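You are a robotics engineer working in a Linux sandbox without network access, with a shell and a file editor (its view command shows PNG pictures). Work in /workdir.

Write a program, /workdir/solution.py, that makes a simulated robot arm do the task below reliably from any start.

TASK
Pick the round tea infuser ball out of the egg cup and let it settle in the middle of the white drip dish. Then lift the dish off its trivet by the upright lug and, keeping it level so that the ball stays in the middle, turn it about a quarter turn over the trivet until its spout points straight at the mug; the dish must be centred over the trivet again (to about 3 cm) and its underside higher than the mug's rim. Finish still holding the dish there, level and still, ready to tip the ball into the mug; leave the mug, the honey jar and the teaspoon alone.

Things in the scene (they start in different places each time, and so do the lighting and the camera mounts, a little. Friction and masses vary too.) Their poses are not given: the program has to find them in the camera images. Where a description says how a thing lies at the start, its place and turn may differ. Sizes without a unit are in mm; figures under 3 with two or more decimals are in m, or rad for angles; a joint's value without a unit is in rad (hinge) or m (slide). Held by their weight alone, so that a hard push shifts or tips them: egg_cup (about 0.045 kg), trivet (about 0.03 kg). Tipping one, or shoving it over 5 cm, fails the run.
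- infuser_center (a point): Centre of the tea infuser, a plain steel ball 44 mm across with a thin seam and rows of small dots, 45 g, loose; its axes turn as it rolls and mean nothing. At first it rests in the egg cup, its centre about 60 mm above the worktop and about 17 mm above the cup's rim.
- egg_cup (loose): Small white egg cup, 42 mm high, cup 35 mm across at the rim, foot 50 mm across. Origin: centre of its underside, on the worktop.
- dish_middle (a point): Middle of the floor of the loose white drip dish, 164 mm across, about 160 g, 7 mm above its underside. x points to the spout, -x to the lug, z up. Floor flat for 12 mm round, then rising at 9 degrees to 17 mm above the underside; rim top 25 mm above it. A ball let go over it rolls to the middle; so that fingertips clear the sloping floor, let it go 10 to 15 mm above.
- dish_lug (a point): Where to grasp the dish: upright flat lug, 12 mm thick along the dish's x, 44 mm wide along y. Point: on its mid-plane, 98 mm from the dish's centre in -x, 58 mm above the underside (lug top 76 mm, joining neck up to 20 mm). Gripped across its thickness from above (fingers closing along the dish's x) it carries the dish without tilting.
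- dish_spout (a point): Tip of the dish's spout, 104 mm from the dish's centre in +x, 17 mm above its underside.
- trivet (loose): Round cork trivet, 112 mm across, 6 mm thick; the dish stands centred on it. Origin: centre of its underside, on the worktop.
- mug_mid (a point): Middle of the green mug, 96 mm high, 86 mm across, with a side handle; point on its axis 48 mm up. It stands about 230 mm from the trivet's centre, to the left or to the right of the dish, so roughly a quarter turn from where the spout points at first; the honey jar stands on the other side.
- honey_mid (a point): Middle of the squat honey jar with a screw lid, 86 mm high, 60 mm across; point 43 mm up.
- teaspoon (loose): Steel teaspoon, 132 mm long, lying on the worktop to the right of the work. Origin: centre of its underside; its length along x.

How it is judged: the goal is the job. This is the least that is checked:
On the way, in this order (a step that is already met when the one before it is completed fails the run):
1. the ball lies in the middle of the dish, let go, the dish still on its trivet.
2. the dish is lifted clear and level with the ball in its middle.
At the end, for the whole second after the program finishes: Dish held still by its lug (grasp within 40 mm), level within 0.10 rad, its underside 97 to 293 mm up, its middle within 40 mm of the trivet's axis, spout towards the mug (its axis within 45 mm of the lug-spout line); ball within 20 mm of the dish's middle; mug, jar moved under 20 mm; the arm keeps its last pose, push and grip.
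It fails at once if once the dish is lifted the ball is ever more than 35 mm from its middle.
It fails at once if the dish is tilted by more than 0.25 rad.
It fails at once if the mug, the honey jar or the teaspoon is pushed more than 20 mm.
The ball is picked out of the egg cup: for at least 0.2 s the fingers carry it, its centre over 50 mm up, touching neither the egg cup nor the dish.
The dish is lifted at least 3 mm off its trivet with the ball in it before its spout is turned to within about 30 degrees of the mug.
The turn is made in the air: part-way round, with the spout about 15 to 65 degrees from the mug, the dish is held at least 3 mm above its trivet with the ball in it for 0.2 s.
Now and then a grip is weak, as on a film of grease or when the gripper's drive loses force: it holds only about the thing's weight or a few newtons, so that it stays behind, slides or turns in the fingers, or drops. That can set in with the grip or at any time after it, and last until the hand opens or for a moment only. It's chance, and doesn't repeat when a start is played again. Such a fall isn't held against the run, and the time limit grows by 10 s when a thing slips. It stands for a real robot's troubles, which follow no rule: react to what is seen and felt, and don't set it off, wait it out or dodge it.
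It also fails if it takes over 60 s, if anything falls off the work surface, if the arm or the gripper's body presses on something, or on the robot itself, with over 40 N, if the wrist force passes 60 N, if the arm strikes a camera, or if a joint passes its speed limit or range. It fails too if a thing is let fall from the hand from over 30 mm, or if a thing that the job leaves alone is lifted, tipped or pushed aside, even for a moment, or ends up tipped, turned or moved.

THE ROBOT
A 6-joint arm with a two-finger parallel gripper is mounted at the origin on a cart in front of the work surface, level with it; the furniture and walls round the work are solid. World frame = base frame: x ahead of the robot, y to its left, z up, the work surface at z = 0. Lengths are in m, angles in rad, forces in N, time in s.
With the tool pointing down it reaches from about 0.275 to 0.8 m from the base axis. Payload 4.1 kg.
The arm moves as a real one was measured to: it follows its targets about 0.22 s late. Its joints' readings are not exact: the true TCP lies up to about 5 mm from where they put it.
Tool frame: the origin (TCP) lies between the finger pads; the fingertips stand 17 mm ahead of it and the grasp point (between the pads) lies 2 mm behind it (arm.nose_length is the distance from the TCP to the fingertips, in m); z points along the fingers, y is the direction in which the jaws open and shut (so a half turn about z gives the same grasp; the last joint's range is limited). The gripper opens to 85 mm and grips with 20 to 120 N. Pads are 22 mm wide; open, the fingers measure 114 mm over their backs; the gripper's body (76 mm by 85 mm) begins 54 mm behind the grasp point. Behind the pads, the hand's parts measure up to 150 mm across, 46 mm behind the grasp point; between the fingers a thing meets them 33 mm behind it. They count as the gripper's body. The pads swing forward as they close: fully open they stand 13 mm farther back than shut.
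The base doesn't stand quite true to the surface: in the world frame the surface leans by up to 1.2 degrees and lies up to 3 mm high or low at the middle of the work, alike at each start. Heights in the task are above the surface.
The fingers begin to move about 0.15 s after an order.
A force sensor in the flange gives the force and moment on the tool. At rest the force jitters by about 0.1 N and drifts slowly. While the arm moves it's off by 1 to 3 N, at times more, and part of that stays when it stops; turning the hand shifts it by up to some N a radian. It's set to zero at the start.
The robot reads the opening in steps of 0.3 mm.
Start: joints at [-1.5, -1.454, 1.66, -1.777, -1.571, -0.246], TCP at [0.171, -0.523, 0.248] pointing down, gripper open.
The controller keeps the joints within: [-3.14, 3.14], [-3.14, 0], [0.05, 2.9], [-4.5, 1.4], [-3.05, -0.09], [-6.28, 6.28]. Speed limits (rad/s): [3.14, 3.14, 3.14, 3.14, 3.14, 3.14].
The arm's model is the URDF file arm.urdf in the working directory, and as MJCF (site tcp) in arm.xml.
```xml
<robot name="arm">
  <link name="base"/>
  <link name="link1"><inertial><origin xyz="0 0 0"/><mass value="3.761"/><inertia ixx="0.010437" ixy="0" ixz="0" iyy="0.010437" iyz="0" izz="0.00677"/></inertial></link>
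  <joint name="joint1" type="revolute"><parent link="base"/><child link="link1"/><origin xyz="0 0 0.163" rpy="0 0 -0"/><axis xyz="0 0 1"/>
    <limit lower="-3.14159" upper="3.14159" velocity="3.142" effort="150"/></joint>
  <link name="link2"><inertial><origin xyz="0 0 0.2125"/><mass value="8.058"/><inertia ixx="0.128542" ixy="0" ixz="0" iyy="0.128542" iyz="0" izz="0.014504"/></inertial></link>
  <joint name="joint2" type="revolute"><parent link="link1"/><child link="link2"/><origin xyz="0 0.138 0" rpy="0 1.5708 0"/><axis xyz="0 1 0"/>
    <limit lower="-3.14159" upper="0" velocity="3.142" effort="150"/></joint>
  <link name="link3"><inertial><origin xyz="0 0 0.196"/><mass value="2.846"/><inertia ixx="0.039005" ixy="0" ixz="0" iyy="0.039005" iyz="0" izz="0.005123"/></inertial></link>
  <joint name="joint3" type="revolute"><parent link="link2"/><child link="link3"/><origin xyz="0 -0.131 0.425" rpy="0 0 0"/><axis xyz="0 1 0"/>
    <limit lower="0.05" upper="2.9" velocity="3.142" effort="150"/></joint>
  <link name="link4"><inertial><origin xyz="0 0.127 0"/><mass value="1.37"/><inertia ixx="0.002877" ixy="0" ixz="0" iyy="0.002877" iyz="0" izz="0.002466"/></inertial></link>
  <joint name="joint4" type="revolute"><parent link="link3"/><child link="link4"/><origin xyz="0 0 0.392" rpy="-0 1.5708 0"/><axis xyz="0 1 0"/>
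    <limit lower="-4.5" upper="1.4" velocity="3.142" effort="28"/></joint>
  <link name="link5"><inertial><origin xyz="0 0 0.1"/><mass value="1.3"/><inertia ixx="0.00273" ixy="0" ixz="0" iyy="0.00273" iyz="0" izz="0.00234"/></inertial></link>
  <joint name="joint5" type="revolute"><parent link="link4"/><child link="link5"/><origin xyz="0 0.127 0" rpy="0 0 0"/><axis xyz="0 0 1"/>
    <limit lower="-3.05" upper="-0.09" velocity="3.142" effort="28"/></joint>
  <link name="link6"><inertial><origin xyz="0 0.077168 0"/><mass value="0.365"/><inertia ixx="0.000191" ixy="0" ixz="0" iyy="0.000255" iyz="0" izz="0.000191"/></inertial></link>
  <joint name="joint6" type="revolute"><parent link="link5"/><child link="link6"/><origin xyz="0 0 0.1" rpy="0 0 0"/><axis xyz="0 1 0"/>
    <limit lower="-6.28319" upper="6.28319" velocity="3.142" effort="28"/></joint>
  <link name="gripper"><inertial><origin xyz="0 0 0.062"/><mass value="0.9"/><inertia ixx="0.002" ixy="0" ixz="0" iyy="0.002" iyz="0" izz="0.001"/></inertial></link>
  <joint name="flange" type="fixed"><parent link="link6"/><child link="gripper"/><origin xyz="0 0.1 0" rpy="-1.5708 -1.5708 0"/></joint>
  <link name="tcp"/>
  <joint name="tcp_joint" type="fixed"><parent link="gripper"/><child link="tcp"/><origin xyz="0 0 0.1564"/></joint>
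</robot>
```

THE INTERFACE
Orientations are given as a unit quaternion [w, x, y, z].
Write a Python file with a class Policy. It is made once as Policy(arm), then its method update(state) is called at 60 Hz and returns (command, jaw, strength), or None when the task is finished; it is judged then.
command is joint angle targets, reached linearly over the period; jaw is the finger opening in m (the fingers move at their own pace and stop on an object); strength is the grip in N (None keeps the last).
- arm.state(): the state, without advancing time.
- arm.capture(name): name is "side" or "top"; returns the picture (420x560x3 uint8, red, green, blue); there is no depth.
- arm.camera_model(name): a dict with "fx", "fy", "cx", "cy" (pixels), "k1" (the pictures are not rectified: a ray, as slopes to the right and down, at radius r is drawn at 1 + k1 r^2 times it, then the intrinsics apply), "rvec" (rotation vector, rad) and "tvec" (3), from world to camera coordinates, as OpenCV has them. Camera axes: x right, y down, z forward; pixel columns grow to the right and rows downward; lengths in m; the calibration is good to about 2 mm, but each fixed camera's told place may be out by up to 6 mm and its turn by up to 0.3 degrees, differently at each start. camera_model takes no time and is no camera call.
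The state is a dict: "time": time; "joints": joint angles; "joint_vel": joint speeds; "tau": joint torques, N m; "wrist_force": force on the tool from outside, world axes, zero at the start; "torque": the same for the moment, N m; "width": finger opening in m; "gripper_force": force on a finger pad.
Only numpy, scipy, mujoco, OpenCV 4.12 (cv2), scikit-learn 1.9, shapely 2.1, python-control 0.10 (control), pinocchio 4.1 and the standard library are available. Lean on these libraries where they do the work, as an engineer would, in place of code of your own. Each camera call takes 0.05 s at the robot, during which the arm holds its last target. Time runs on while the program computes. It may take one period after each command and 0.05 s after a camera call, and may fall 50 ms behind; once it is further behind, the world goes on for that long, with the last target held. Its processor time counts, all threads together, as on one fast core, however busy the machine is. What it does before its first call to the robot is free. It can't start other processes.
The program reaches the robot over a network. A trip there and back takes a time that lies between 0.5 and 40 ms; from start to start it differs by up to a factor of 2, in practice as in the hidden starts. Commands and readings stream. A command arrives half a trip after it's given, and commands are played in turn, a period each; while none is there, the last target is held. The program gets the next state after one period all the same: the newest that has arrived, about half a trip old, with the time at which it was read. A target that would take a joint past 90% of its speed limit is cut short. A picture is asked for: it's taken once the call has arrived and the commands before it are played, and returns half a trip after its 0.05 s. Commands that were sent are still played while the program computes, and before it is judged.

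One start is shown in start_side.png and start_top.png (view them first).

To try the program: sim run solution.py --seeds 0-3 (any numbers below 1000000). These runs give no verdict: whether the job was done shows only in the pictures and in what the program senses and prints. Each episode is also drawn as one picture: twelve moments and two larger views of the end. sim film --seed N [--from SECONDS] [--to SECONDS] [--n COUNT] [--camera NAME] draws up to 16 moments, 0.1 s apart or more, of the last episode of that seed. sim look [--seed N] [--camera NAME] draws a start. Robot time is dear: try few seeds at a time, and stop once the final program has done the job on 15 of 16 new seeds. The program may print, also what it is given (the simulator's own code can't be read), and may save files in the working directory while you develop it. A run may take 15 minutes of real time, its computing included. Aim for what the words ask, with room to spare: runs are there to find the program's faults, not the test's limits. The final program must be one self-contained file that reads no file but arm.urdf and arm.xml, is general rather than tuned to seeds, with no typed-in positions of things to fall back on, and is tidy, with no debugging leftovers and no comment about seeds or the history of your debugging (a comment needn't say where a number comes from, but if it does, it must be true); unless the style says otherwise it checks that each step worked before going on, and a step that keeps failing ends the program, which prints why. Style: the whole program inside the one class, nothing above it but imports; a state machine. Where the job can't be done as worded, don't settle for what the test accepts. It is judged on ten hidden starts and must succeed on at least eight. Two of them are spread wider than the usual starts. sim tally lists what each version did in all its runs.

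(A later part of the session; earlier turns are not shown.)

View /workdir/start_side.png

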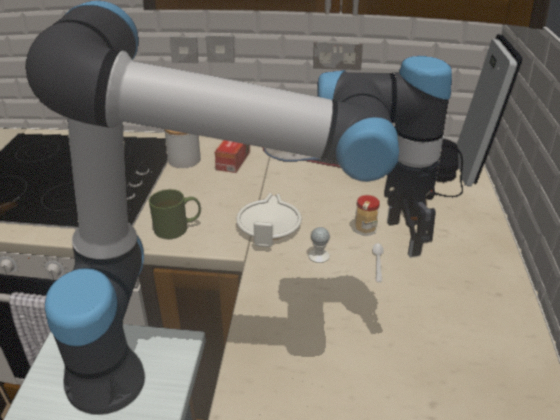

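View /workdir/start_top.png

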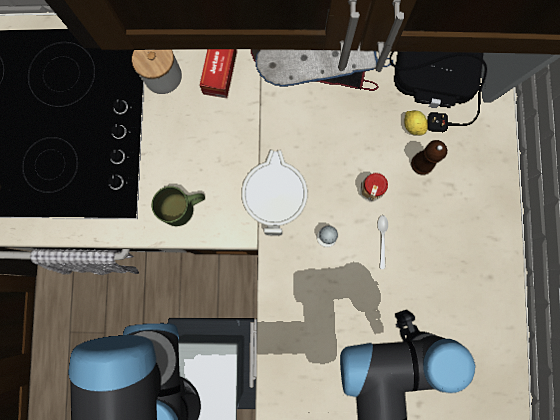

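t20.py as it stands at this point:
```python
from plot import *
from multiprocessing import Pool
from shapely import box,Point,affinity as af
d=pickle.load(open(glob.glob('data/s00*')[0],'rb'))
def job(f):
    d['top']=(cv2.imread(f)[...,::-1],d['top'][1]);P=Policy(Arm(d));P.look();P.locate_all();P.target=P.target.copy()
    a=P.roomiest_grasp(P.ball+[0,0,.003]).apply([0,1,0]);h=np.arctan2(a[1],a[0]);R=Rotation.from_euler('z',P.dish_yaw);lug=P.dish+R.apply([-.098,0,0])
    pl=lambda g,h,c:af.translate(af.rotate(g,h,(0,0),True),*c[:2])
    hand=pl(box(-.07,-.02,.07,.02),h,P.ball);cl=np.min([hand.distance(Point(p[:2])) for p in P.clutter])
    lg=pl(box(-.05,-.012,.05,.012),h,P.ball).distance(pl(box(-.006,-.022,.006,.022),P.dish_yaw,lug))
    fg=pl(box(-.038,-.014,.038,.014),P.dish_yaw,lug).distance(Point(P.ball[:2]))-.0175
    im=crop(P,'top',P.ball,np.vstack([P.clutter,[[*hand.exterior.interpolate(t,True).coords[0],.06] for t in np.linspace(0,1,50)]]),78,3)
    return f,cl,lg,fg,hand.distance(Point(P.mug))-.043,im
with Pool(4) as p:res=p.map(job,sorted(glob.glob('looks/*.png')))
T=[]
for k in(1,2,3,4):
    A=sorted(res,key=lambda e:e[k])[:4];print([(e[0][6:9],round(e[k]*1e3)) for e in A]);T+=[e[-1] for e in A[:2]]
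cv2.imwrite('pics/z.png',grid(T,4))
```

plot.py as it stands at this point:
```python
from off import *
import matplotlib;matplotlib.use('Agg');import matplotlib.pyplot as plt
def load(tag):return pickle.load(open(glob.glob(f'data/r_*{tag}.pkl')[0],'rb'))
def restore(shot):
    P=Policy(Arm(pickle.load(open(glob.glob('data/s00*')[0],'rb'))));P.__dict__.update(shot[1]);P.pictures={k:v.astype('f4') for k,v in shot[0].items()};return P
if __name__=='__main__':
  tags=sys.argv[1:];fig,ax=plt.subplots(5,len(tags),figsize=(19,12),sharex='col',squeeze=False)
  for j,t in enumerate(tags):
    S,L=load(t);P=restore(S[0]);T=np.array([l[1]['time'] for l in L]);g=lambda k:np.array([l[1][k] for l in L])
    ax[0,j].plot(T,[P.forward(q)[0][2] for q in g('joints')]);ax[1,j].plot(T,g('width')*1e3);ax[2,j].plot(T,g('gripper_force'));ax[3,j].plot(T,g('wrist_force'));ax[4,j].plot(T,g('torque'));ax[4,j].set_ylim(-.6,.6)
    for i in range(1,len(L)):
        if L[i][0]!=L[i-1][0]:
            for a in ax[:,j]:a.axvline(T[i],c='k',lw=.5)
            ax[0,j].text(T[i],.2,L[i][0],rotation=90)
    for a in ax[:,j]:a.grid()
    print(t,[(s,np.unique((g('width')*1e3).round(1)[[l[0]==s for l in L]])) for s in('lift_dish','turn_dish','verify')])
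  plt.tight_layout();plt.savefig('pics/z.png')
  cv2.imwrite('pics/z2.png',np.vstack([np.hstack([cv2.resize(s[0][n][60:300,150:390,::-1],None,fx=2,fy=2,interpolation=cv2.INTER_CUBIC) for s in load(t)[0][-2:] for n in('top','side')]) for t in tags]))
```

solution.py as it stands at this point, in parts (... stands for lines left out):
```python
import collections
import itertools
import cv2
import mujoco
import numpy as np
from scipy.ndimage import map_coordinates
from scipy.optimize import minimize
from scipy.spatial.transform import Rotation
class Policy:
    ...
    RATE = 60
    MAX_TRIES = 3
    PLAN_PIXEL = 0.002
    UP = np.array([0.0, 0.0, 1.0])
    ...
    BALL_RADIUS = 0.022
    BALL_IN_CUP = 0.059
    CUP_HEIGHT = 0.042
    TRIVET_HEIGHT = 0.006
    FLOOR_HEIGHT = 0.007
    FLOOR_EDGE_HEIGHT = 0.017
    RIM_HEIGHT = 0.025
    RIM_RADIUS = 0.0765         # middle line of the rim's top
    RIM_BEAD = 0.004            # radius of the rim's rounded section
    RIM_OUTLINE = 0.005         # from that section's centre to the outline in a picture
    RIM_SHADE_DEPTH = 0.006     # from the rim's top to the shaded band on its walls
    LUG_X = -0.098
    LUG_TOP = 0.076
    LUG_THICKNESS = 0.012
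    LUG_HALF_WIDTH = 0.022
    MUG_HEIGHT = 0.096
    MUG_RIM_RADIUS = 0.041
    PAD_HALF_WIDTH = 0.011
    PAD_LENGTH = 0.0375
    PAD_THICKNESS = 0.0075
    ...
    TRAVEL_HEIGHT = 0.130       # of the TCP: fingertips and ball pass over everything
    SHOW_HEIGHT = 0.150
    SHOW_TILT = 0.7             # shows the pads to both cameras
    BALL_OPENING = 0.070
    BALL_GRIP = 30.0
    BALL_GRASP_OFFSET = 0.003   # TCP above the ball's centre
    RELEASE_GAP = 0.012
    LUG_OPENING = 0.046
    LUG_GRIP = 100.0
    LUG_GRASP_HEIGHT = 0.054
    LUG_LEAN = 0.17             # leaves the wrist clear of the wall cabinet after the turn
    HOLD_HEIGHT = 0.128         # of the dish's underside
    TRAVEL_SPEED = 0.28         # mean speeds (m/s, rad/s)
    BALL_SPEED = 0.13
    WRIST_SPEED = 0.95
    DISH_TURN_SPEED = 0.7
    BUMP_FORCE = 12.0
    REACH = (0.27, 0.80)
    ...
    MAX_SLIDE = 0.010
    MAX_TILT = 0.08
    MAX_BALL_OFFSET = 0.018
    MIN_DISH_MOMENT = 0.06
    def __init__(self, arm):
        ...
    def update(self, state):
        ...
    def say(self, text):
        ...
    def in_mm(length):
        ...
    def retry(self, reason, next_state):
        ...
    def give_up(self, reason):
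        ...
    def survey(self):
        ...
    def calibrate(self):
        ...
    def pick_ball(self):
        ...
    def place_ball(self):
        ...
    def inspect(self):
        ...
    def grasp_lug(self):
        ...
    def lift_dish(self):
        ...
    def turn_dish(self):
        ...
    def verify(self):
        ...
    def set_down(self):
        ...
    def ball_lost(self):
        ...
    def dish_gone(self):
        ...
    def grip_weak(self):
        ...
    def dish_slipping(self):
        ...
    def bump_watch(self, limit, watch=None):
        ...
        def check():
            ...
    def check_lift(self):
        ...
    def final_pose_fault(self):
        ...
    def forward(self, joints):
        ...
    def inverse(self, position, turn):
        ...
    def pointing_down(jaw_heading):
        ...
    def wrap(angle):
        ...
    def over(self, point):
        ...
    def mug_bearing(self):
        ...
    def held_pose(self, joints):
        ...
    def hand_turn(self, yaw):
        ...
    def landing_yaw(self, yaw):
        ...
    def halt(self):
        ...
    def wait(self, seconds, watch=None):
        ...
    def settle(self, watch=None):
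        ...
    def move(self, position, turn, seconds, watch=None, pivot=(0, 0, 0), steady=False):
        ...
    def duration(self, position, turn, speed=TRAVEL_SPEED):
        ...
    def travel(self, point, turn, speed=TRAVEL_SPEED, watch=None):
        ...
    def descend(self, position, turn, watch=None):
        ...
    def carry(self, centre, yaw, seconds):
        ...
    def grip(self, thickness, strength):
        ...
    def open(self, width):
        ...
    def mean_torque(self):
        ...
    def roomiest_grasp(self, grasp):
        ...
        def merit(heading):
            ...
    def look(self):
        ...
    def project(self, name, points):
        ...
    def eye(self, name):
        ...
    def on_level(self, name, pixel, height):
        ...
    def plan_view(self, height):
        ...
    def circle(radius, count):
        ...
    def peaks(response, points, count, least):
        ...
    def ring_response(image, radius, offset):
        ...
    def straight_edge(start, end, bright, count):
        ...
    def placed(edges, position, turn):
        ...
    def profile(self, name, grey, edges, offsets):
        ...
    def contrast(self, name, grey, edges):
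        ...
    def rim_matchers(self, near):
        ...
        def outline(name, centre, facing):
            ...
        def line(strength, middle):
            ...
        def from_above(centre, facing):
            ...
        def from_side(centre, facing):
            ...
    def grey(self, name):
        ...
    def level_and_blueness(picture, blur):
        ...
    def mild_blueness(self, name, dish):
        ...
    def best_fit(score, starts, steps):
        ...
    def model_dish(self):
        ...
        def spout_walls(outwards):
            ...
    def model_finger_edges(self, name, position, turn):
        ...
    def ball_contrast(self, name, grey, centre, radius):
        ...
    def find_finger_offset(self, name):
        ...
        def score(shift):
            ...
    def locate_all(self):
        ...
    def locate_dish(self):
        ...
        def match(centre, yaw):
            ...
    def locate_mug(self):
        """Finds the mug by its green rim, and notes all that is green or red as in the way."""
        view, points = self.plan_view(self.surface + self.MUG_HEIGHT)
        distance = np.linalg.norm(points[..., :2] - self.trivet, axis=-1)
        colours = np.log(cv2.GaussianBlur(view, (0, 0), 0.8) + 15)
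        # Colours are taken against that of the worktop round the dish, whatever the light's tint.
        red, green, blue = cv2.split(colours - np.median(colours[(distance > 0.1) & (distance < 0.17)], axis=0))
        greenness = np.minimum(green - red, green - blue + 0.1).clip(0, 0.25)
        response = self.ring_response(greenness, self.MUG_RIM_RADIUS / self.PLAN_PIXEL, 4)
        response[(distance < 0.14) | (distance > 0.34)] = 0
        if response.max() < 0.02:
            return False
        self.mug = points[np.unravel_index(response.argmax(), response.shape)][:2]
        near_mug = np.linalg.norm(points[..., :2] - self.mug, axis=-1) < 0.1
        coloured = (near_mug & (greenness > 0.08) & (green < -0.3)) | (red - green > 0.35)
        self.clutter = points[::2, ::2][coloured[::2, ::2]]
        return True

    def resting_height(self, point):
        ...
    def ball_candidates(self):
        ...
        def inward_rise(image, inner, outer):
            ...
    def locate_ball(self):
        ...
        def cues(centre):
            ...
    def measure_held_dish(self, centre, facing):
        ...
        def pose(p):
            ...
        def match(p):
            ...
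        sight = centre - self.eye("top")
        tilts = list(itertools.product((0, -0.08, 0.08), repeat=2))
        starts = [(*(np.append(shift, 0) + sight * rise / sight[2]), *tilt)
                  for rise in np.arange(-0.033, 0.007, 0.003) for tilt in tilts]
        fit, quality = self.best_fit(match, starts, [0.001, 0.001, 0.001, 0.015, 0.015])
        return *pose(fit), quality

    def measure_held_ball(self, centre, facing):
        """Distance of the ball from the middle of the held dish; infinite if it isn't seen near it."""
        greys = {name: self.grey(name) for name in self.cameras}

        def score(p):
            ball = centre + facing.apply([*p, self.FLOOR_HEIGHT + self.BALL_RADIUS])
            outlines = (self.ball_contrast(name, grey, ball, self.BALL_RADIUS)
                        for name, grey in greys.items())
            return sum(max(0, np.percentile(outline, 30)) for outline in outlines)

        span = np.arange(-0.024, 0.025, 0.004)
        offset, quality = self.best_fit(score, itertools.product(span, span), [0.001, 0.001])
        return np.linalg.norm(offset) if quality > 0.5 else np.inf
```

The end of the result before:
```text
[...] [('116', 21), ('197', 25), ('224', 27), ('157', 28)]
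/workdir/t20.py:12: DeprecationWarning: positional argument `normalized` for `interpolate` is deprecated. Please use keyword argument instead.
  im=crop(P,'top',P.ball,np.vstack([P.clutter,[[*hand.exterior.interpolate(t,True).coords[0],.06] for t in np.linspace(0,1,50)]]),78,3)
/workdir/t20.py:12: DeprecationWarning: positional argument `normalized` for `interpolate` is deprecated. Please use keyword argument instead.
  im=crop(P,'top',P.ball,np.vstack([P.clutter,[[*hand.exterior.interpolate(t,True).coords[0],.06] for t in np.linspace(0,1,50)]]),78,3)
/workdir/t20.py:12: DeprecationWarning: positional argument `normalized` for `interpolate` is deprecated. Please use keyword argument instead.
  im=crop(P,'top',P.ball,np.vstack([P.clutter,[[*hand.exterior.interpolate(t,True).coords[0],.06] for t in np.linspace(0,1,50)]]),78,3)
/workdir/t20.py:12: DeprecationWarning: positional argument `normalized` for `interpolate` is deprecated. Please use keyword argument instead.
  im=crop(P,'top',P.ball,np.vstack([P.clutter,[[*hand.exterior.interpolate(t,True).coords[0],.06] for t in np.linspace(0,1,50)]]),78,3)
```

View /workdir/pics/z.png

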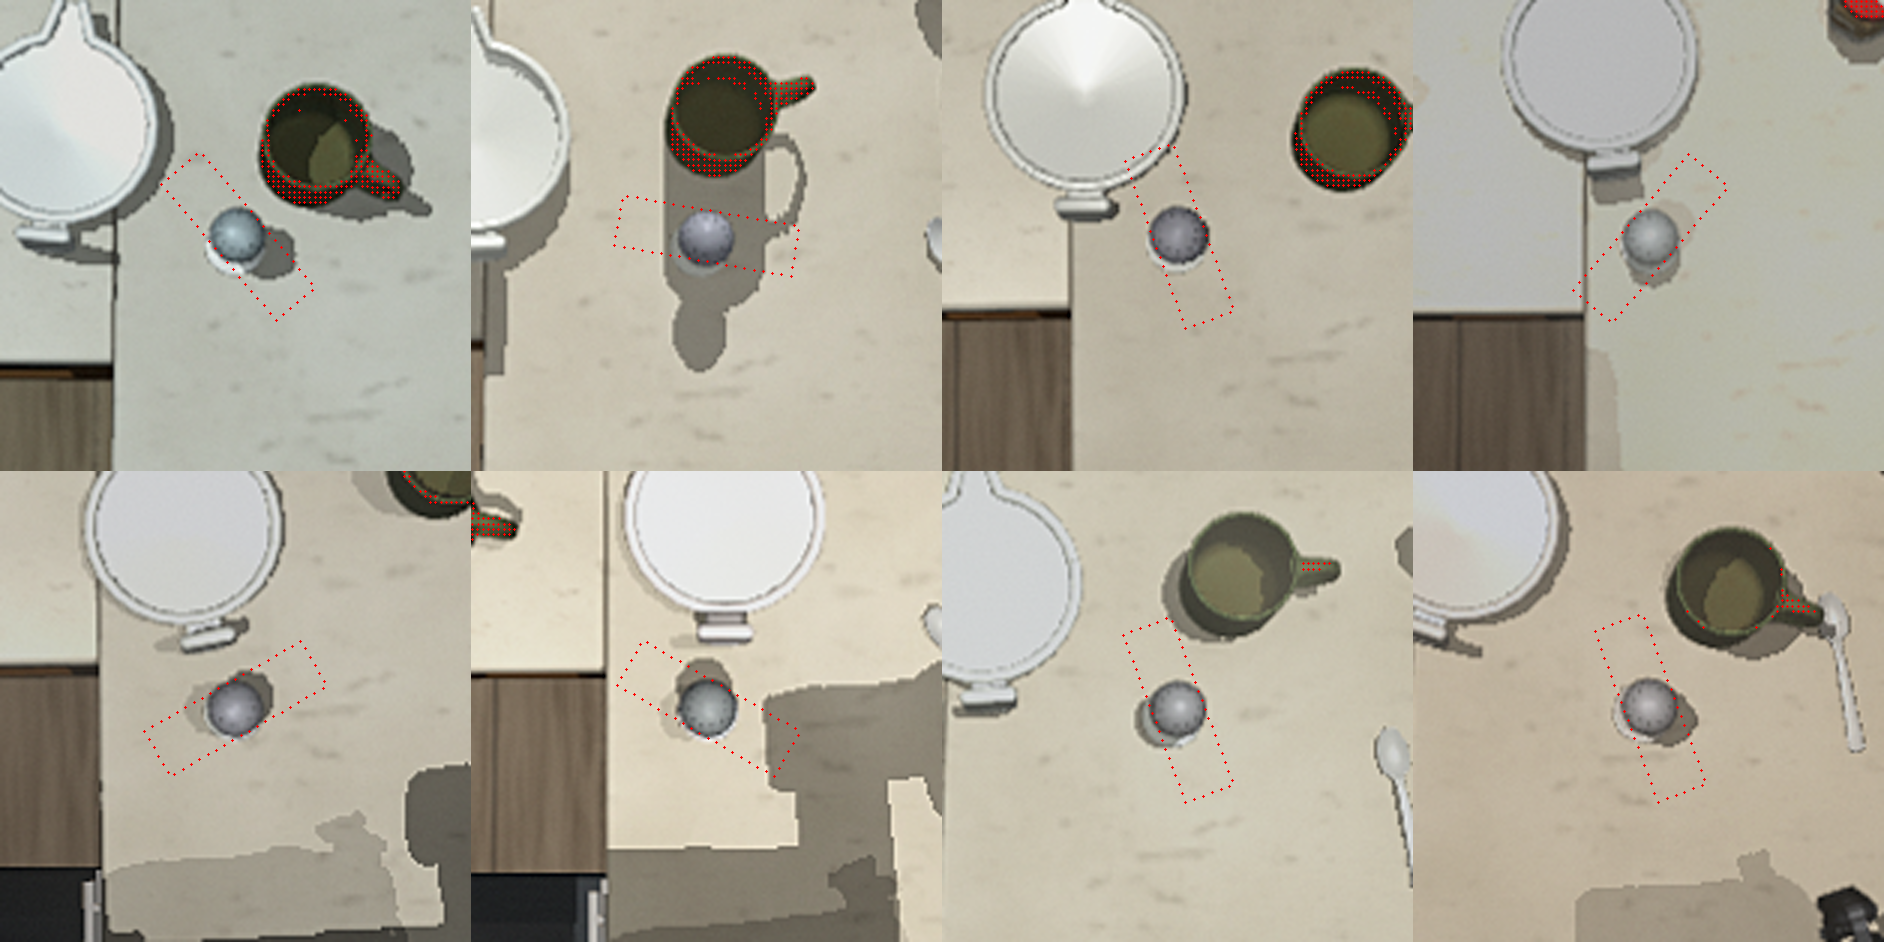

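```bash
cd /workdir; python - <<'E'
s=open('solution.py').read()
def rep(a,b,n=1):
    global s
    assert s.count(a)==n,(a,s.count(a));s=s.replace(a,b)
rep("LUG_OPENING = 0.046","LUG_OPENING = 0.036         # small, as the egg cup may stand just behind the lug")
rep('''        self.clutter = points[::2, ::2][coloured[::2, ::2]]
''','''        rim = self.circle(self.MUG_RIM_RADIUS, 32) + np.append(self.mug, self.surface + self.MUG_HEIGHT)
        self.clutter = np.vstack([rim, points[::2, ::2][coloured[::2, ::2]]])
''')
rep('''        red, green, blue = cv2.split(colours - np.median(colours[(distance > 0.1) & (distance < 0.17)], axis=0))
''','''        worktop = np.median(colours[(distance > 0.1) & (distance < 0.17)], axis=0)
        red, green, blue = cv2.split(colours - worktop)
''')
open('solution.py','w').write(s)
E
python t20.py 2>/dev/null; awk 'length>112' solution.py; md5sum solution.py; sim run solution.py --seeds 6000-6007
```

```text
[('157', 21), ('162', 22), ('195', 24), ('149', 25)]
[('256', 28), ('219', 28), ('278', 28), ('134', 28)]
[('186', -1), ('134', 2), ('311', 3), ('303', 6)]
[('197', 25), ('224', 27), ('157', 28), ('287', 28)]
c9c33b5bc7e24744b9629156053e746a  solution.py
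seed 6000: ran (41.96 s, 2.15 s of it while the program computed)
  peaks (forces smoothed over 0.04 s; joint_speed as a share of its limit): {'wrist_N': 9.89, 'joint_speed': 0.46}
  printed:
      2.8 s  calibrate: dish at [590, -153, 1] mm, heading -0.12 rad; ball at [363, -340, 54] mm; mug at [566, -370] mm
     15.6 s  inspect: dish at [590, -153, 0] mm, heading -0.12 rad; ball 2 mm from its middle
     22.9 s  turn_dish: the grip is weak; going to set_down
     29.8 s  inspect: dish at [592, -152, 0] mm, heading -0.13 rad; ball 3 mm from its middle
     40.2 s  verify: dish 129 mm up, slide -1 mm, 3 mm off the trivet's axis, tilt 0.023 rad; ball 10 mm from its middle
     40.6 s  verify: done, holding the dish with its spout towards the mug
seed 6001: ran (34.94 s, 2.15 s of it while the program computed)
  peaks (forces smoothed over 0.04 s; joint_speed as a share of its limit): {'wrist_N': 2.75, 'joint_speed': 0.5}
  printed:
      2.8 s  calibrate: dish at [605, -176, -4] mm, heading -0.01 rad; ball at [335, -255, 49] mm; mug at [574, -380] mm
      7.0 s  pick_ball: the grip is weak; going to inspect
     10.0 s  inspect: dish at [604, -176, -3] mm, heading -0.01 rad; ball 280 mm from its middle
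     10.0 s  inspect: the ball isn't in the middle of the dish; going to pick_ball
     22.6 s  inspect: dish at [604, -176, -3] mm, heading -0.01 rad; ball 4 mm from its middle
     33.2 s  verify: dish 130 mm up, slide -3 mm, 3 mm off the trivet's axis, tilt 0.030 rad; ball 11 mm from its middle
     33.6 s  verify: done, holding the dish with its spout towards the mug
seed 6002: ran (26.01 s, 1.67 s of it while the program computed)
  peaks (forces smoothed over 0.04 s; joint_speed as a share of its limit): {'wrist_N': 2.19, 'joint_speed': 0.56}
  printed:
      2.7 s  calibrate: dish at [509, -275, -4] mm, heading 0.04 rad; ball at [364, -396, 49] mm; mug at [540, -30] mm
     14.6 s  inspect: dish at [509, -275, -4] mm, heading 0.04 rad; ball 3 mm from its middle
     24.3 s  verify: dish 130 mm up, slide -2 mm, 0 mm off the trivet's axis, tilt 0.027 rad; ball 10 mm from its middle
     24.7 s  verify: done, holding the dish with its spout towards the mug
seed 6003: ran (42.62 s, 2.41 s of it while the program computed)
  peaks (forces smoothed over 0.04 s; joint_speed as a share of its limit): {'wrist_N': 7.3, 'joint_speed': 0.57}
  printed:
      2.8 s  calibrate: dish at [572, -194, 0] mm, heading 0.08 rad; ball at [347, -332, 53] mm; mug at [534, 46] mm
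     15.3 s  inspect: dish at [572, -194, 0] mm, heading 0.08 rad; ball 2 mm from its middle
     25.6 s  verify: dish 128 mm up, slide -1 mm, 2 mm off the trivet's axis, tilt 0.014 rad; ball 22 mm from its middle
     25.6 s  verify: the ball has left the middle of the dish; going to set_down
     33.1 s  inspect: dish at [573, -193, 2] mm, heading 1.73 rad; ball 2 mm from its middle
     40.9 s  verify: dish 126 mm up, slide 2 mm, 3 mm off the trivet's axis, tilt 0.006 rad; ball 15 mm from its middle
     41.3 s  verify: done, holding the dish with its spout towards the mug
seed 6004: ran (25.69 s, 1.62 s of it while the program computed)
  peaks (forces smoothed over 0.04 s; joint_speed as a share of its limit): {'wrist_N': 3.02, 'joint_speed': 0.55}
  printed:
      2.8 s  calibrate: dish at [498, -256, 1] mm, heading -0.26 rad; ball at [387, -363, 54] mm; mug at [550, -6] mm
     13.8 s  inspect: dish at [498, -256, 1] mm, heading -0.26 rad; ball 1 mm from its middle
     23.9 s  verify: dish 127 mm up, slide 1 mm, 2 mm off the trivet's axis, tilt 0.011 rad; ball 9 mm from its middle
     24.4 s  verify: done, holding the dish with its spout towards the mug
seed 6005: ran (25.82 s, 1.67 s of it while the program computed)
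  peaks (forces smoothed over 0.04 s; joint_speed as a share of its limit): {'wrist_N': 1.86, 'joint_speed': 0.54}
  printed:
      2.8 s  calibrate: dish at [517, -241, -2] mm, heading -0.30 rad; ball at [408, -325, 51] mm; mug at [432, -430] mm
     13.8 s  inspect: dish at [517, -241, -2] mm, heading -0.30 rad; ball 2 mm from its middle
     24.1 s  verify: dish 129 mm up, slide -1 mm, 2 mm off the trivet's axis, tilt 0.029 rad; ball 11 mm from its middle
     24.5 s  verify: done, holding the dish with its spout towards the mug
seed 6006: ran (26.09 s, 1.63 s of it while the program computed)
  peaks (forces smoothed over 0.04 s; joint_speed as a share of its limit): {'wrist_N': 2.31, 'joint_speed': 0.53}
  printed:
      2.7 s  calibrate: dish at [551, -270, -2] mm, heading -0.20 rad; ball at [394, -389, 51] mm; mug at [512, -478] mm
     14.3 s  inspect: dish at [551, -270, -2] mm, heading -0.20 rad; ball 2 mm from its middle
     24.4 s  verify: dish 129 mm up, slide -2 mm, 2 mm off the trivet's axis, tilt 0.031 rad; ball 10 mm from its middle
     24.8 s  verify: done, holding the dish with its spout towards the mug
seed 6007: ran (25.97 s, 1.66 s of it while the program computed)
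  peaks (forces smoothed over 0.04 s; joint_speed as a share of its limit): {'wrist_N': 2.27, 'joint_speed': 0.53}
  printed:
      2.8 s  calibrate: dish at [534, -284, -2] mm, heading -0.02 rad; ball at [393, -427, 51] mm; mug at [534, -38] mm
     14.2 s  inspect: dish at [534, -284, -2] mm, heading -0.02 rad; ball 2 mm from its middle
     24.2 s  verify: dish 126 mm up, slide 2 mm, 2 mm off the trivet's axis, tilt 0.012 rad; ball 10 mm from its middle
     24.7 s  verify: done, holding the dish with its spout towards the mug
seed 6000 drawn, picture: /workdir/pics/film_56_6000.png
seed 6001 drawn, picture: /workdir/pics/film_56_6001.png
seed 6002 drawn, picture: /workdir/pics/film_56_6002.png
seed 6003 drawn, picture: /workdir/pics/film_56_6003.png
seed 6004 drawn, picture: /workdir/pics/film_56_6004.png
seed 6005 drawn, picture: /workdir/pics/film_56_6005.png
seed 6006 drawn, picture: /workdir/pics/film_56_6006.png
seed 6007 drawn, picture: /workdir/pics/film_56_6007.png
8 run
```

```bash
cd /workdir; sim film --seed 6003 --from 24.6 --to 26.1 --n 4 --camera top; sim film --seed 6000 --from 22.6 --to 27.5 --n 12 --camera side
```

View /workdir/pics/film_56_6003.png

```text
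picture: /workdir/pics/part_3_6003.png
picture: /workdir/pics/part_4_6000.png
```

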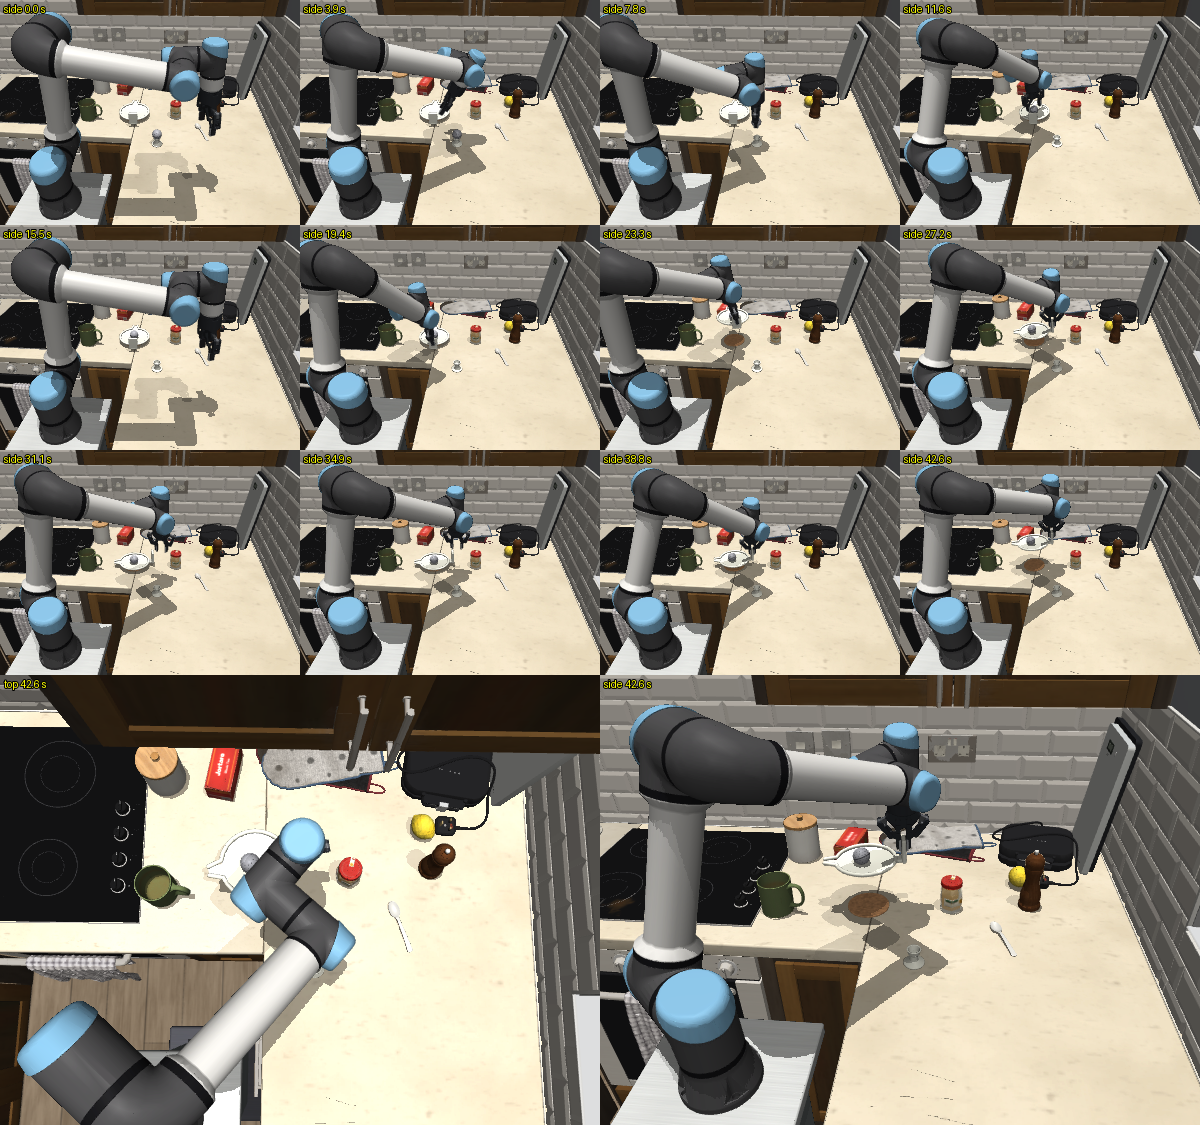

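View /workdir/pics/part_4_6000.png

```bash
cd /workdir; cat solution.py wrap.txt > dev.py; cat >> dev.py <<'E'
    def set_down(s):
        yield
        return 'stop'
E
sim run dev.py --seeds 6003; cat > t21.py <<'E'
from plot import *
import os
f=max(glob.glob('data/r_*'),key=os.path.getmtime);print(f);sh=pickle.load(open(f,'rb'))[0][-1]
P=restore(sh);c,R=P.held_pose(P.sensed['joints']);c,R,q=P.measure_held_dish(c,R);bf=P.best_fit;o=[]
def f2(*a):r=bf(*a);print(r);o.append(r[0]);return r
P.best_fit=f2;P.measure_held_ball(c,R);b=c+R.apply([*o[0],.029]);T=[]
for n in('top','side'):
    pts=b+Rotation.align_vectors([P.eye(n)-b],[P.UP])[0].apply(P.circle(.022,20));T.append(crop(P,n,c+[0,0,.02],np.vstack([pts,c+[0,0,.029]]),45,7))
P.pictures['side']=np.dstack([128+1000*P.level_and_blueness(P.pictures['side'],.8)[1]]*3).clip(0,255);T.append(crop(P,n,c+[0,0,.02],pts,45,7))
cv2.imwrite('pics/z.png',grid(T,3))
E
python t21.py
```

View /workdir/pics/z.png

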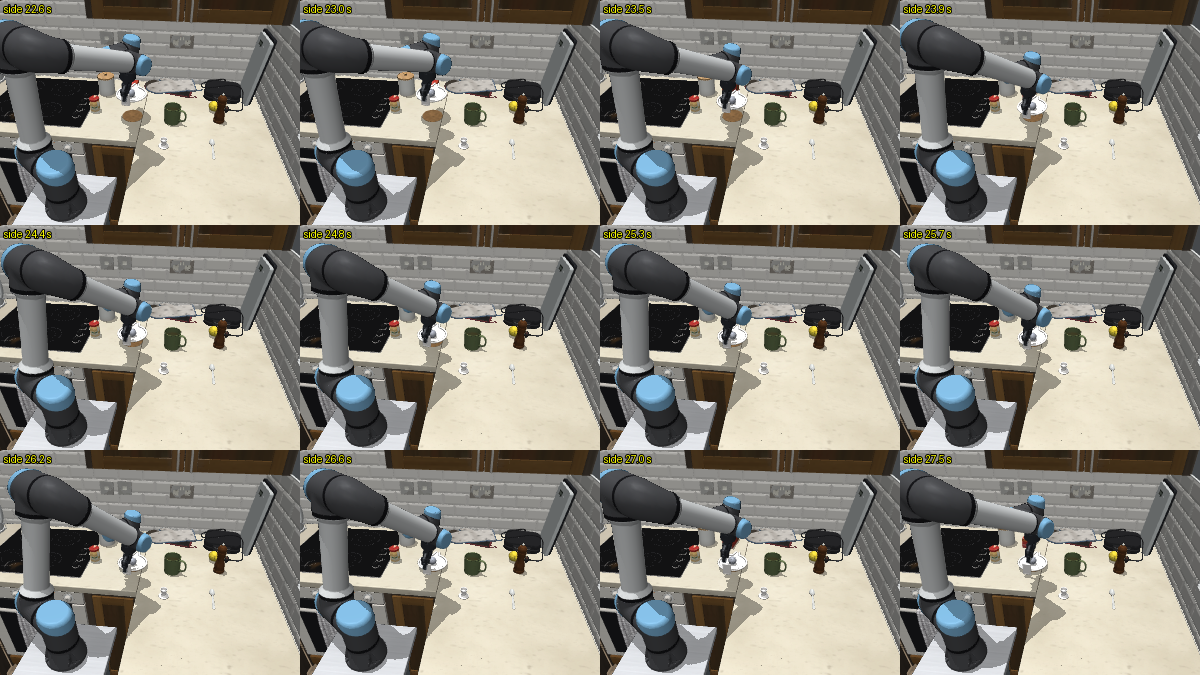

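```text
seed 6003: ran (27.25 s, 1.66 s of it while the program computed)
  peaks (forces smoothed over 0.04 s; joint_speed as a share of its limit): {'wrist_N': 2.28, 'joint_speed': 0.57}
  printed:
      2.8 s  calibrate: dish at [573, -194, 0] mm, heading 0.08 rad; ball at [347, -332, 53] mm; mug at [534, 46] mm
     15.3 s  inspect: dish at [573, -194, 0] mm, heading 0.08 rad; ball 2 mm from its middle
     25.6 s  verify: dish 128 mm up, slide -1 mm, 2 mm off the trivet's axis, tilt 0.014 rad; ball 20 mm from its middle
     25.6 s  verify: the ball has left the middle of the dish; going to set_down
     25.9 s  stop: end, log 006111
seed 6003 drawn, picture: /workdir/pics/film_57_6003.png
1 run
data/r_006111.pkl
(array([0.0088, 0.0176]), np.float64(1.882670521736145))
```

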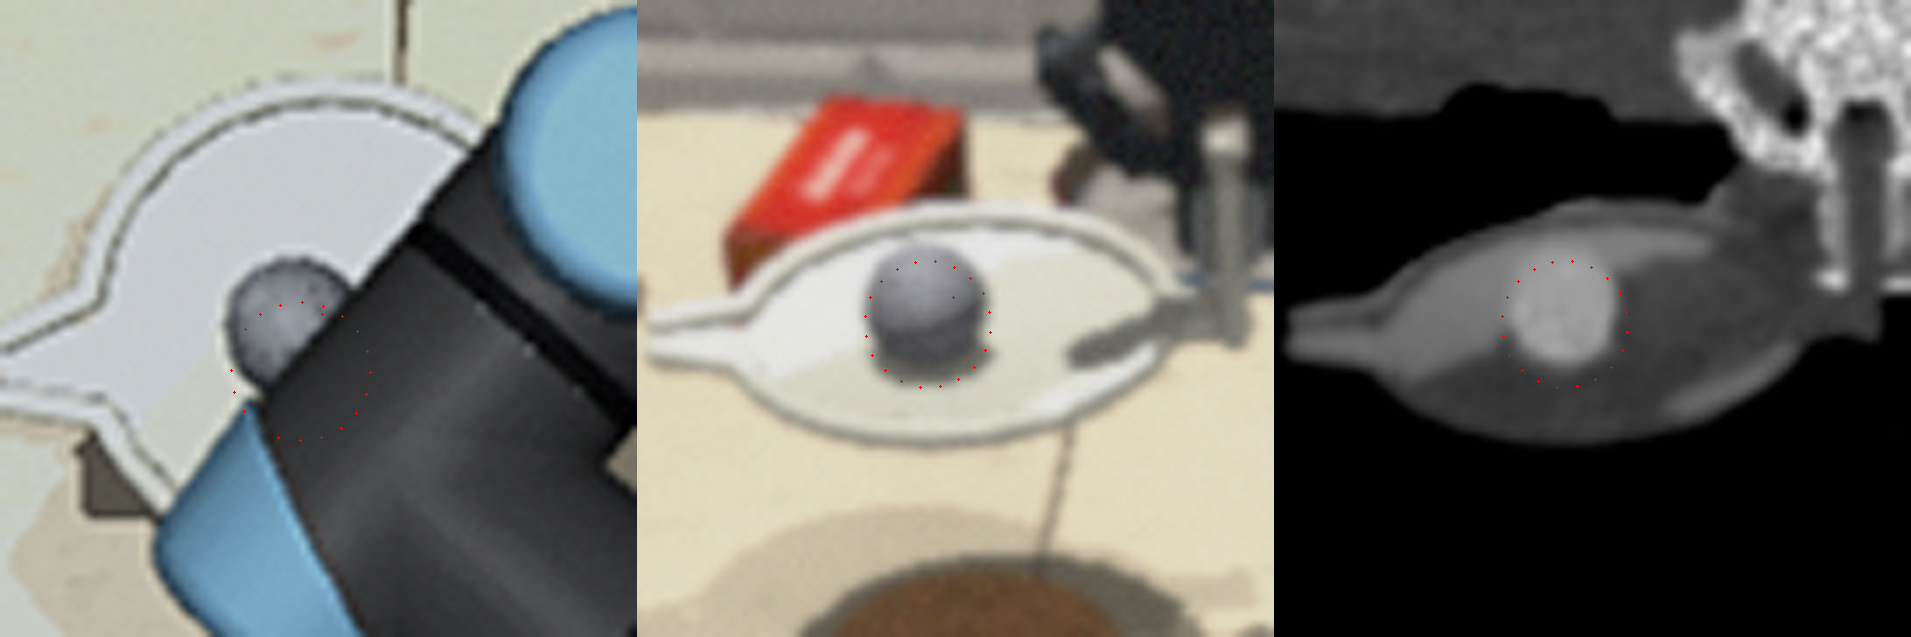

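```bash
cd /workdir; python - <<'E'
s=open('solution.py').read()
i=s.index("    def measure_held_ball")
s=s[:i]+'''    def measure_held_ball(self, centre, facing):
        """Distance of the ball from the middle of the held dish; infinite if it isn't seen near it."""
        images = []
        for name in self.cameras:
            level, blueness = self.level_and_blueness(self.pictures[name], 0.7)
            images += [(name, level), (name, -3 * blueness)]

        def score(p):
            # Steps are capped, so that neither a shadow nor the arm in front can outweigh the rest.
            ball = centre + facing.apply([*p, self.FLOOR_HEIGHT + self.BALL_RADIUS])
            return sum(self.ball_contrast(name, image, ball, self.BALL_RADIUS).clip(0, 1.5).mean()
                       for name, image in images)

        span = np.arange(-0.024, 0.025, 0.004)
        offset, quality = self.best_fit(score, itertools.product(span, span), [0.001, 0.001])
        return np.linalg.norm(offset) if quality > 1.5 else np.inf
'''
open('solution.py','w').write(s)
E
cat > t22.py <<'E'
from plot import *
T=[]
for f in sorted(glob.glob('data/r_*')):
  for sh in pickle.load(open(f,'rb'))[0]:
    if sh[1]['state']!='verify':continue
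    P=restore(sh);P.rim,P.spout,P.lug_ends=P.model_dish();c,R=P.held_pose(P.sensed['joints']);c,R,q=P.measure_held_dish(c,R);bf=P.best_fit;o=[]
    def f2(*a):r=bf(*a);o.append(r);return r
    P.best_fit=f2;t=time.time();d=P.measure_held_ball(c,R);t=time.time()-t;b=c+R.apply([*o[0][0],.029])
    pts=b+Rotation.align_vectors([P.eye('side')-b],[P.UP])[0].apply(P.circle(.022,14));T.append(crop(P,'side',b,pts,18,6))
    far=[P.measure_held_ball(c+R.apply(v),R) for v in([.05,0,0],[-.055,0,0],[0,.05,0],[0,-.05,0])]
    print(f[9:13],round(d*1e3),round(float(o[0][1]),2),round(t,2),'ball displaced:',np.round(np.array(far)*1e3),np.round([x[1] for x in o[1:]],1))
cv2.imwrite('pics/z.png',grid(T,7))
E
python t22.py
```

View /workdir/pics/z.png

```text
1427 11 5.23 0.15 ball displaced: [inf 15. inf 39.] [1.4 2.2 1.4 5.2]
1428 10 5.32 0.14 ball displaced: [40. 26. 22. 52.] [5.3 2.8 2.3 5.3]
1430 11 4.94 0.17 ball displaced: [33. 20. 29. 13.] [1.6 2.5 1.6 2.1]
1705 10 5.52 0.15 ball displaced: [inf 19. inf 41.] [1.4 2.3 1.  5.5]
1706 10 4.93 0.14 ball displaced: [inf 21. inf 40.] [1.4 2.  0.9 4.9]
1707 10 5.85 0.15 ball displaced: [inf 23. 44. 41.] [1.4 2.4 1.6 5.9]
1708 9 4.65 0.14 ball displaced: [42. 20. 19. inf] [4.6 2.3 1.9 1.3]
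1739 10 4.82 0.14 ball displaced: [inf 11. inf 40.] [1.3 2.3 1.1 4.8]
1747 12 5.31 0.14 ball displaced: [inf 32. 10. 10.] [1.2 2.6 1.7 2.7]
1755 9 5.06 0.14 ball displaced: [36. 26. 13. inf] [2.4 1.6 2.1 1.4]
1763 10 5.16 0.14 ball displaced: [41.  9. 15. inf] [5.2 2.2 2.1 0.9]
1930 9 4.66 0.14 ball displaced: [41. 17. 15. 48.] [4.7 2.4 1.9 4.7]
1949 11 5.66 0.14 ball displaced: [inf  9. inf 40.] [1.1 2.4 1.3 5.7]
1949 10 5.3 0.14 ball displaced: [inf  5. inf 51.] [1.3 2.4 1.5 5.3]
3008 10 5.69 0.15 ball displaced: [37. 28. inf 41.] [2.3 2.3 1.2 5.7]
3027 12 5.76 0.14 ball displaced: [inf 12. inf 11.] [1.3 2.3 1.4 2.7]
3065 10 3.56 0.14 ball displaced: [54. 24. inf 19.] [1.7 1.8 1.3 1.7]
3414 9 5.56 0.14 ball displaced: [inf 17. 11. 42.] [0.9 2.2 1.7 5.6]
3414 11 5.35 0.14 ball displaced: [inf 12. 22. inf] [0.9 2.3 2.3 1.2]
6111 10 4.29 0.14 ball displaced: [22. 20. 26.  8.] [1.7 1.9 2.5 1.6]
```

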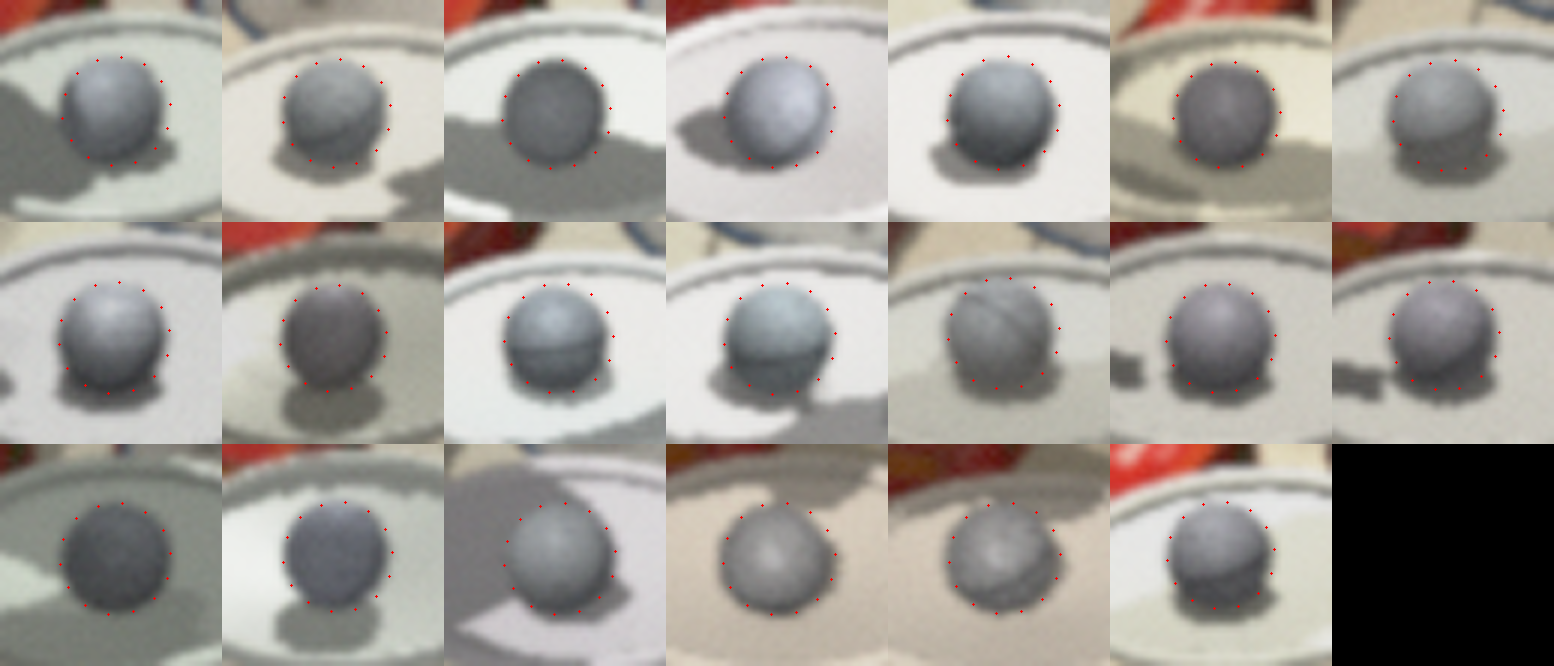

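```bash
cd /workdir; sed -i 's/span = np.arange(-0.024, 0.025, 0.004)/span = np.arange(-0.054, 0.055, 0.006)/; s/if quality > 1.5 else np.inf/if quality > 2.3 else np.inf/; s/infinite if it isn.t seen near it\./infinite if it isn'"'"'t seen there./' solution.py; sed -i 's/\[.05,0,0\],\[-.055,0,0\],\[0,.05,0\],\[0,-.05,0\]/[.04,0,0],[-.04,0,0],[0,.04,0],[0,-.04,0]/' t22.py; python t22.py; tail -18 solution.py; md5sum solution.py; sim run solution.py --seeds 7000-7007
```

```text
1427 11 5.23 0.28 ball displaced: [42. 42. 51. 29.] [5.2 5.2 5.2 5.2]
1428 10 5.32 0.28 ball displaced: [30. 50. 40. 42.] [5.3 5.3 5.3 5.3]
1430 11 4.94 0.28 ball displaced: [44. 38. 51. 30.] [4.9 4.9 4.9 4.9]
1705 11 5.52 0.28 ball displaced: [45. 37. 50. 31.] [5.5 5.5 5.5 5.5]
1706 10 4.93 0.28 ball displaced: [44. 38. 50. 30.] [4.9 4.9 4.9 4.9]
1707 10 5.85 0.28 ball displaced: [45. 37. 50. 31.] [5.9 5.9 5.9 5.9]
1708 9 4.65 0.28 ball displaced: [32. 49. 39. 43.] [4.6 4.6 4.6 4.6]
1739 10 4.82 0.28 ball displaced: [43. 40. 50. 30.] [4.8 4.8 4.8 4.8]
1747 12 5.31 0.28 ball displaced: [45. 39. 52. 29.] [5.3 5.3 5.3 5.3]
1755 9 5.06 0.28 ball displaced: [32. 49. 37. 45.] [5.1 5.1 5.1 5.1]
1763 10 5.16 0.28 ball displaced: [31. 49. 36. 46.] [5.2 5.2 5.2 5.2]
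1930 9 4.66 0.28 ball displaced: [31. 49. 44. 38.] [4.7 4.7 4.7 4.7]
1949 11 5.66 0.28 ball displaced: [45. 38. 50. 30.] [5.7 5.7 5.7 5.7]
1949 10 5.3 0.28 ball displaced: [50. 30. 41. 41.] [5.3 5.3 5.3 5.3]
3008 10 5.69 0.28 ball displaced: [44. 38. 50. 31.] [5.7 5.7 5.7 5.7]
3027 12 5.76 0.28 ball displaced: [45. 38. 52. 29.] [5.8 5.8 5.8 5.8]
3065 10 3.56 0.28 ball displaced: [44. 38. 49. 31.] [3.6 3.6 3.6 3.6]
3414 9 5.56 0.29 ball displaced: [44. 37. 48. 32.] [5.6 5.6 5.6 5.6]
3414 11 5.35 0.28 ball displaced: [50. 30. 39. 44.] [5.4 5.4 5.4 5.4]
6111 10 4.29 0.28 ball displaced: [31. 49. 37. 45.] [4.3 4.3 4.3 4.3]
        return *pose(fit), quality

    def measure_held_ball(self, centre, facing):
        """Distance of the ball from the middle of the held dish; infinite if it isn't seen there."""
        images = []
        for name in self.cameras:
            level, blueness = self.level_and_blueness(self.pictures[name], 0.7)
            images += [(name, level), (name, -3 * blueness)]

        def score(p):
            # Steps are capped, so that neither a shadow nor the arm in front can outweigh the rest.
            ball = centre + facing.apply([*p, self.FLOOR_HEIGHT + self.BALL_RADIUS])
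            return sum(self.ball_contrast(name, image, ball, self.BALL_RADIUS).clip(0, 1.5).mean()
                       for name, image in images)

        span = np.arange(-0.054, 0.055, 0.006)
        offset, quality = self.best_fit(score, itertools.product(span, span), [0.001, 0.001])
        return np.linalg.norm(offset) if quality > 2.3 else np.inf
2ac50a1da4dbb34d9e8ed28776819eb8  solution.py
seed 7000: ran (33.22 s, 2.31 s of it while the program computed)
  peaks (forces smoothed over 0.04 s; joint_speed as a share of its limit): {'wrist_N': 2.21, 'joint_speed': 0.46}
  printed:
      2.8 s  calibrate: dish at [557, -268, -1] mm, heading -0.21 rad; ball at [433, -405, 52] mm; mug at [534, -474] mm
      7.1 s  pick_ball: the grip is weak; going to inspect
     10.0 s  inspect: dish at [557, -268, -2] mm, heading -0.20 rad; ball 183 mm from its middle
     10.0 s  inspect: the ball isn't in the middle of the dish; going to pick_ball
     21.4 s  inspect: dish at [557, -268, -2] mm, heading -0.20 rad; ball 2 mm from its middle
     31.3 s  verify: dish 130 mm up, slide -3 mm, 2 mm off the trivet's axis, tilt 0.016 rad; ball 10 mm from its middle
     31.9 s  verify: done, holding the dish with its spout towards the mug
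seed 7001: ran (46.03 s, 2.77 s of it while the program computed)
  peaks (forces smoothed over 0.04 s; joint_speed as a share of its limit): {'wrist_N': 15.56, 'joint_speed': 0.52}
  printed:
      2.8 s  calibrate: dish at [556, -233, 1] mm, heading -0.29 rad; ball at [302, -333, 54] mm; mug at [484, -438] mm
     15.0 s  inspect: dish at [556, -233, 1] mm, heading -0.29 rad; ball 1 mm from its middle
     20.0 s  lift_dish: the grip is weak; going to set_down
     24.6 s  inspect: dish at [559, -234, 0] mm, heading -0.29 rad; ball 9 mm from its middle
     29.2 s  lift_dish: the grip is weak; going to set_down
     33.8 s  inspect: dish at [561, -235, 0] mm, heading -0.28 rad; ball 6 mm from its middle
     44.1 s  verify: dish 129 mm up, slide -1 mm, 2 mm off the trivet's axis, tilt 0.033 rad; ball 11 mm from its middle
     44.7 s  verify: done, holding the dish with its spout towards the mug
seed 7002: ran (43.6 s, 2.74 s of it while the program computed)
  peaks (forces smoothed over 0.04 s; joint_speed as a share of its limit): {'wrist_N': 2.9, 'joint_speed': 0.58}
  printed:
      2.8 s  calibrate: dish at [582, -179, 1] mm, heading 0.12 rad; ball at [461, -380, 54] mm; mug at [614, -394] mm
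     15.0 s  inspect: dish at [582, -179, 1] mm, heading 0.12 rad; ball 2 mm from its middle
     19.2 s  lift_dish: the grip is weak; going to set_down
     23.0 s  inspect: dish at [582, -177, 1] mm, heading 0.13 rad; ball 1 mm from its middle
     27.3 s  lift_dish: the grip is weak; going to set_down
     31.4 s  inspect: dish at [583, -175, 1] mm, heading 0.15 rad; ball 1 mm from its middle
     41.7 s  verify: dish 128 mm up, slide -1 mm, 3 mm off the trivet's axis, tilt 0.034 rad; ball 11 mm from its middle
     42.3 s  verify: done, holding the dish with its spout towards the mug
seed 7003: ran (26.1 s, 1.84 s of it while the program computed)
  peaks (forces smoothed over 0.04 s; joint_speed as a share of its limit): {'wrist_N': 2.22, 'joint_speed': 0.56}
  printed:
      2.8 s  calibrate: dish at [518, -276, -1] mm, heading -0.08 rad; ball at [323, -290, 52] mm; mug at [532, -30] mm
     14.2 s  inspect: dish at [518, -276, -1] mm, heading -0.08 rad; ball 2 mm from its middle
     24.2 s  verify: dish 130 mm up, slide -2 mm, 2 mm off the trivet's axis, tilt 0.031 rad; ball 10 mm from its middle
     24.8 s  verify: done, holding the dish with its spout towards the mug
seed 7004: ran (26.08 s, 1.86 s of it while the program computed)
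  peaks (forces smoothed over 0.04 s; joint_speed as a share of its limit): {'wrist_N': 2.71, 'joint_speed': 0.53}
  printed:
      2.8 s  calibrate: dish at [527, -269, -2] mm, heading -0.17 rad; ball at [403, -388, 51] mm; mug at [558, -34] mm
     14.1 s  inspect: dish at [527, -269, -1] mm, heading -0.17 rad; ball 2 mm from its middle
     24.1 s  verify: dish 130 mm up, slide -2 mm, 2 mm off the trivet's axis, tilt 0.021 rad; ball 10 mm from its middle
     24.8 s  verify: done, holding the dish with its spout towards the mug
seed 7005: ran (26.26 s, 1.85 s of it while the program computed)
  peaks (forces smoothed over 0.04 s; joint_speed as a share of its limit): {'wrist_N': 2.35, 'joint_speed': 0.53}
  printed:
      2.8 s  calibrate: dish at [515, -205, 0] mm, heading -0.19 rad; ball at [345, -256, 53] mm; mug at [482, -420] mm
     14.2 s  inspect: dish at [515, -205, 0] mm, heading -0.19 rad; ball 2 mm from its middle
     24.3 s  verify: dish 130 mm up, slide -2 mm, 3 mm off the trivet's axis, tilt 0.019 rad; ball 10 mm from its middle
     24.9 s  verify: done, holding the dish with its spout towards the mug
seed 7006: ran (27.32 s, 1.82 s of it while the program computed)
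  peaks (forces smoothed over 0.04 s; joint_speed as a share of its limit): {'wrist_N': 2.27, 'joint_speed': 0.48}
  printed:
      2.8 s  calibrate: dish at [552, -201, -2] mm, heading -0.22 rad; ball at [352, -413, 51] mm; mug at [516, -410] mm
     15.2 s  inspect: dish at [552, -201, -2] mm, heading -0.23 rad; ball 3 mm from its middle
     25.4 s  verify: dish 129 mm up, slide -2 mm, 3 mm off the trivet's axis, tilt 0.029 rad; ball 10 mm from its middle
     26.0 s  verify: done, holding the dish with its spout towards the mug
seed 7007: ran (26.2 s, 1.84 s of it while the program computed)
  peaks (forces smoothed over 0.04 s; joint_speed as a share of its limit): {'wrist_N': 2.61, 'joint_speed': 0.42}
  printed:
      2.7 s  calibrate: dish at [488, -236, -1] mm, heading 0.21 rad; ball at [436, -394, 52] mm; mug at [510, -456] mm
     14.1 s  inspect: dish at [488, -236, -1] mm, heading 0.21 rad; ball 2 mm from its middle
     24.2 s  verify: dish 130 mm up, slide -3 mm, 3 mm off the trivet's axis, tilt 0.036 rad; ball 11 mm from its middle
     24.9 s  verify: done, holding the dish with its spout towards the mug
seed 7000 drawn, picture: /workdir/pics/film_65_7000.png
seed 7001 drawn, picture: /workdir/pics/film_65_7001.png
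seed 7002 drawn, picture: /workdir/pics/film_65_7002.png
seed 7003 drawn, picture: /workdir/pics/film_65_7003.png
seed 7004 drawn, picture: /workdir/pics/film_65_7004.png
seed 7005 drawn, picture: /workdir/pics/film_65_7005.png
seed 7006 drawn, picture: /workdir/pics/film_65_7006.png
seed 7007 drawn, picture: /workdir/pics/film_65_7007.png
8 run
```

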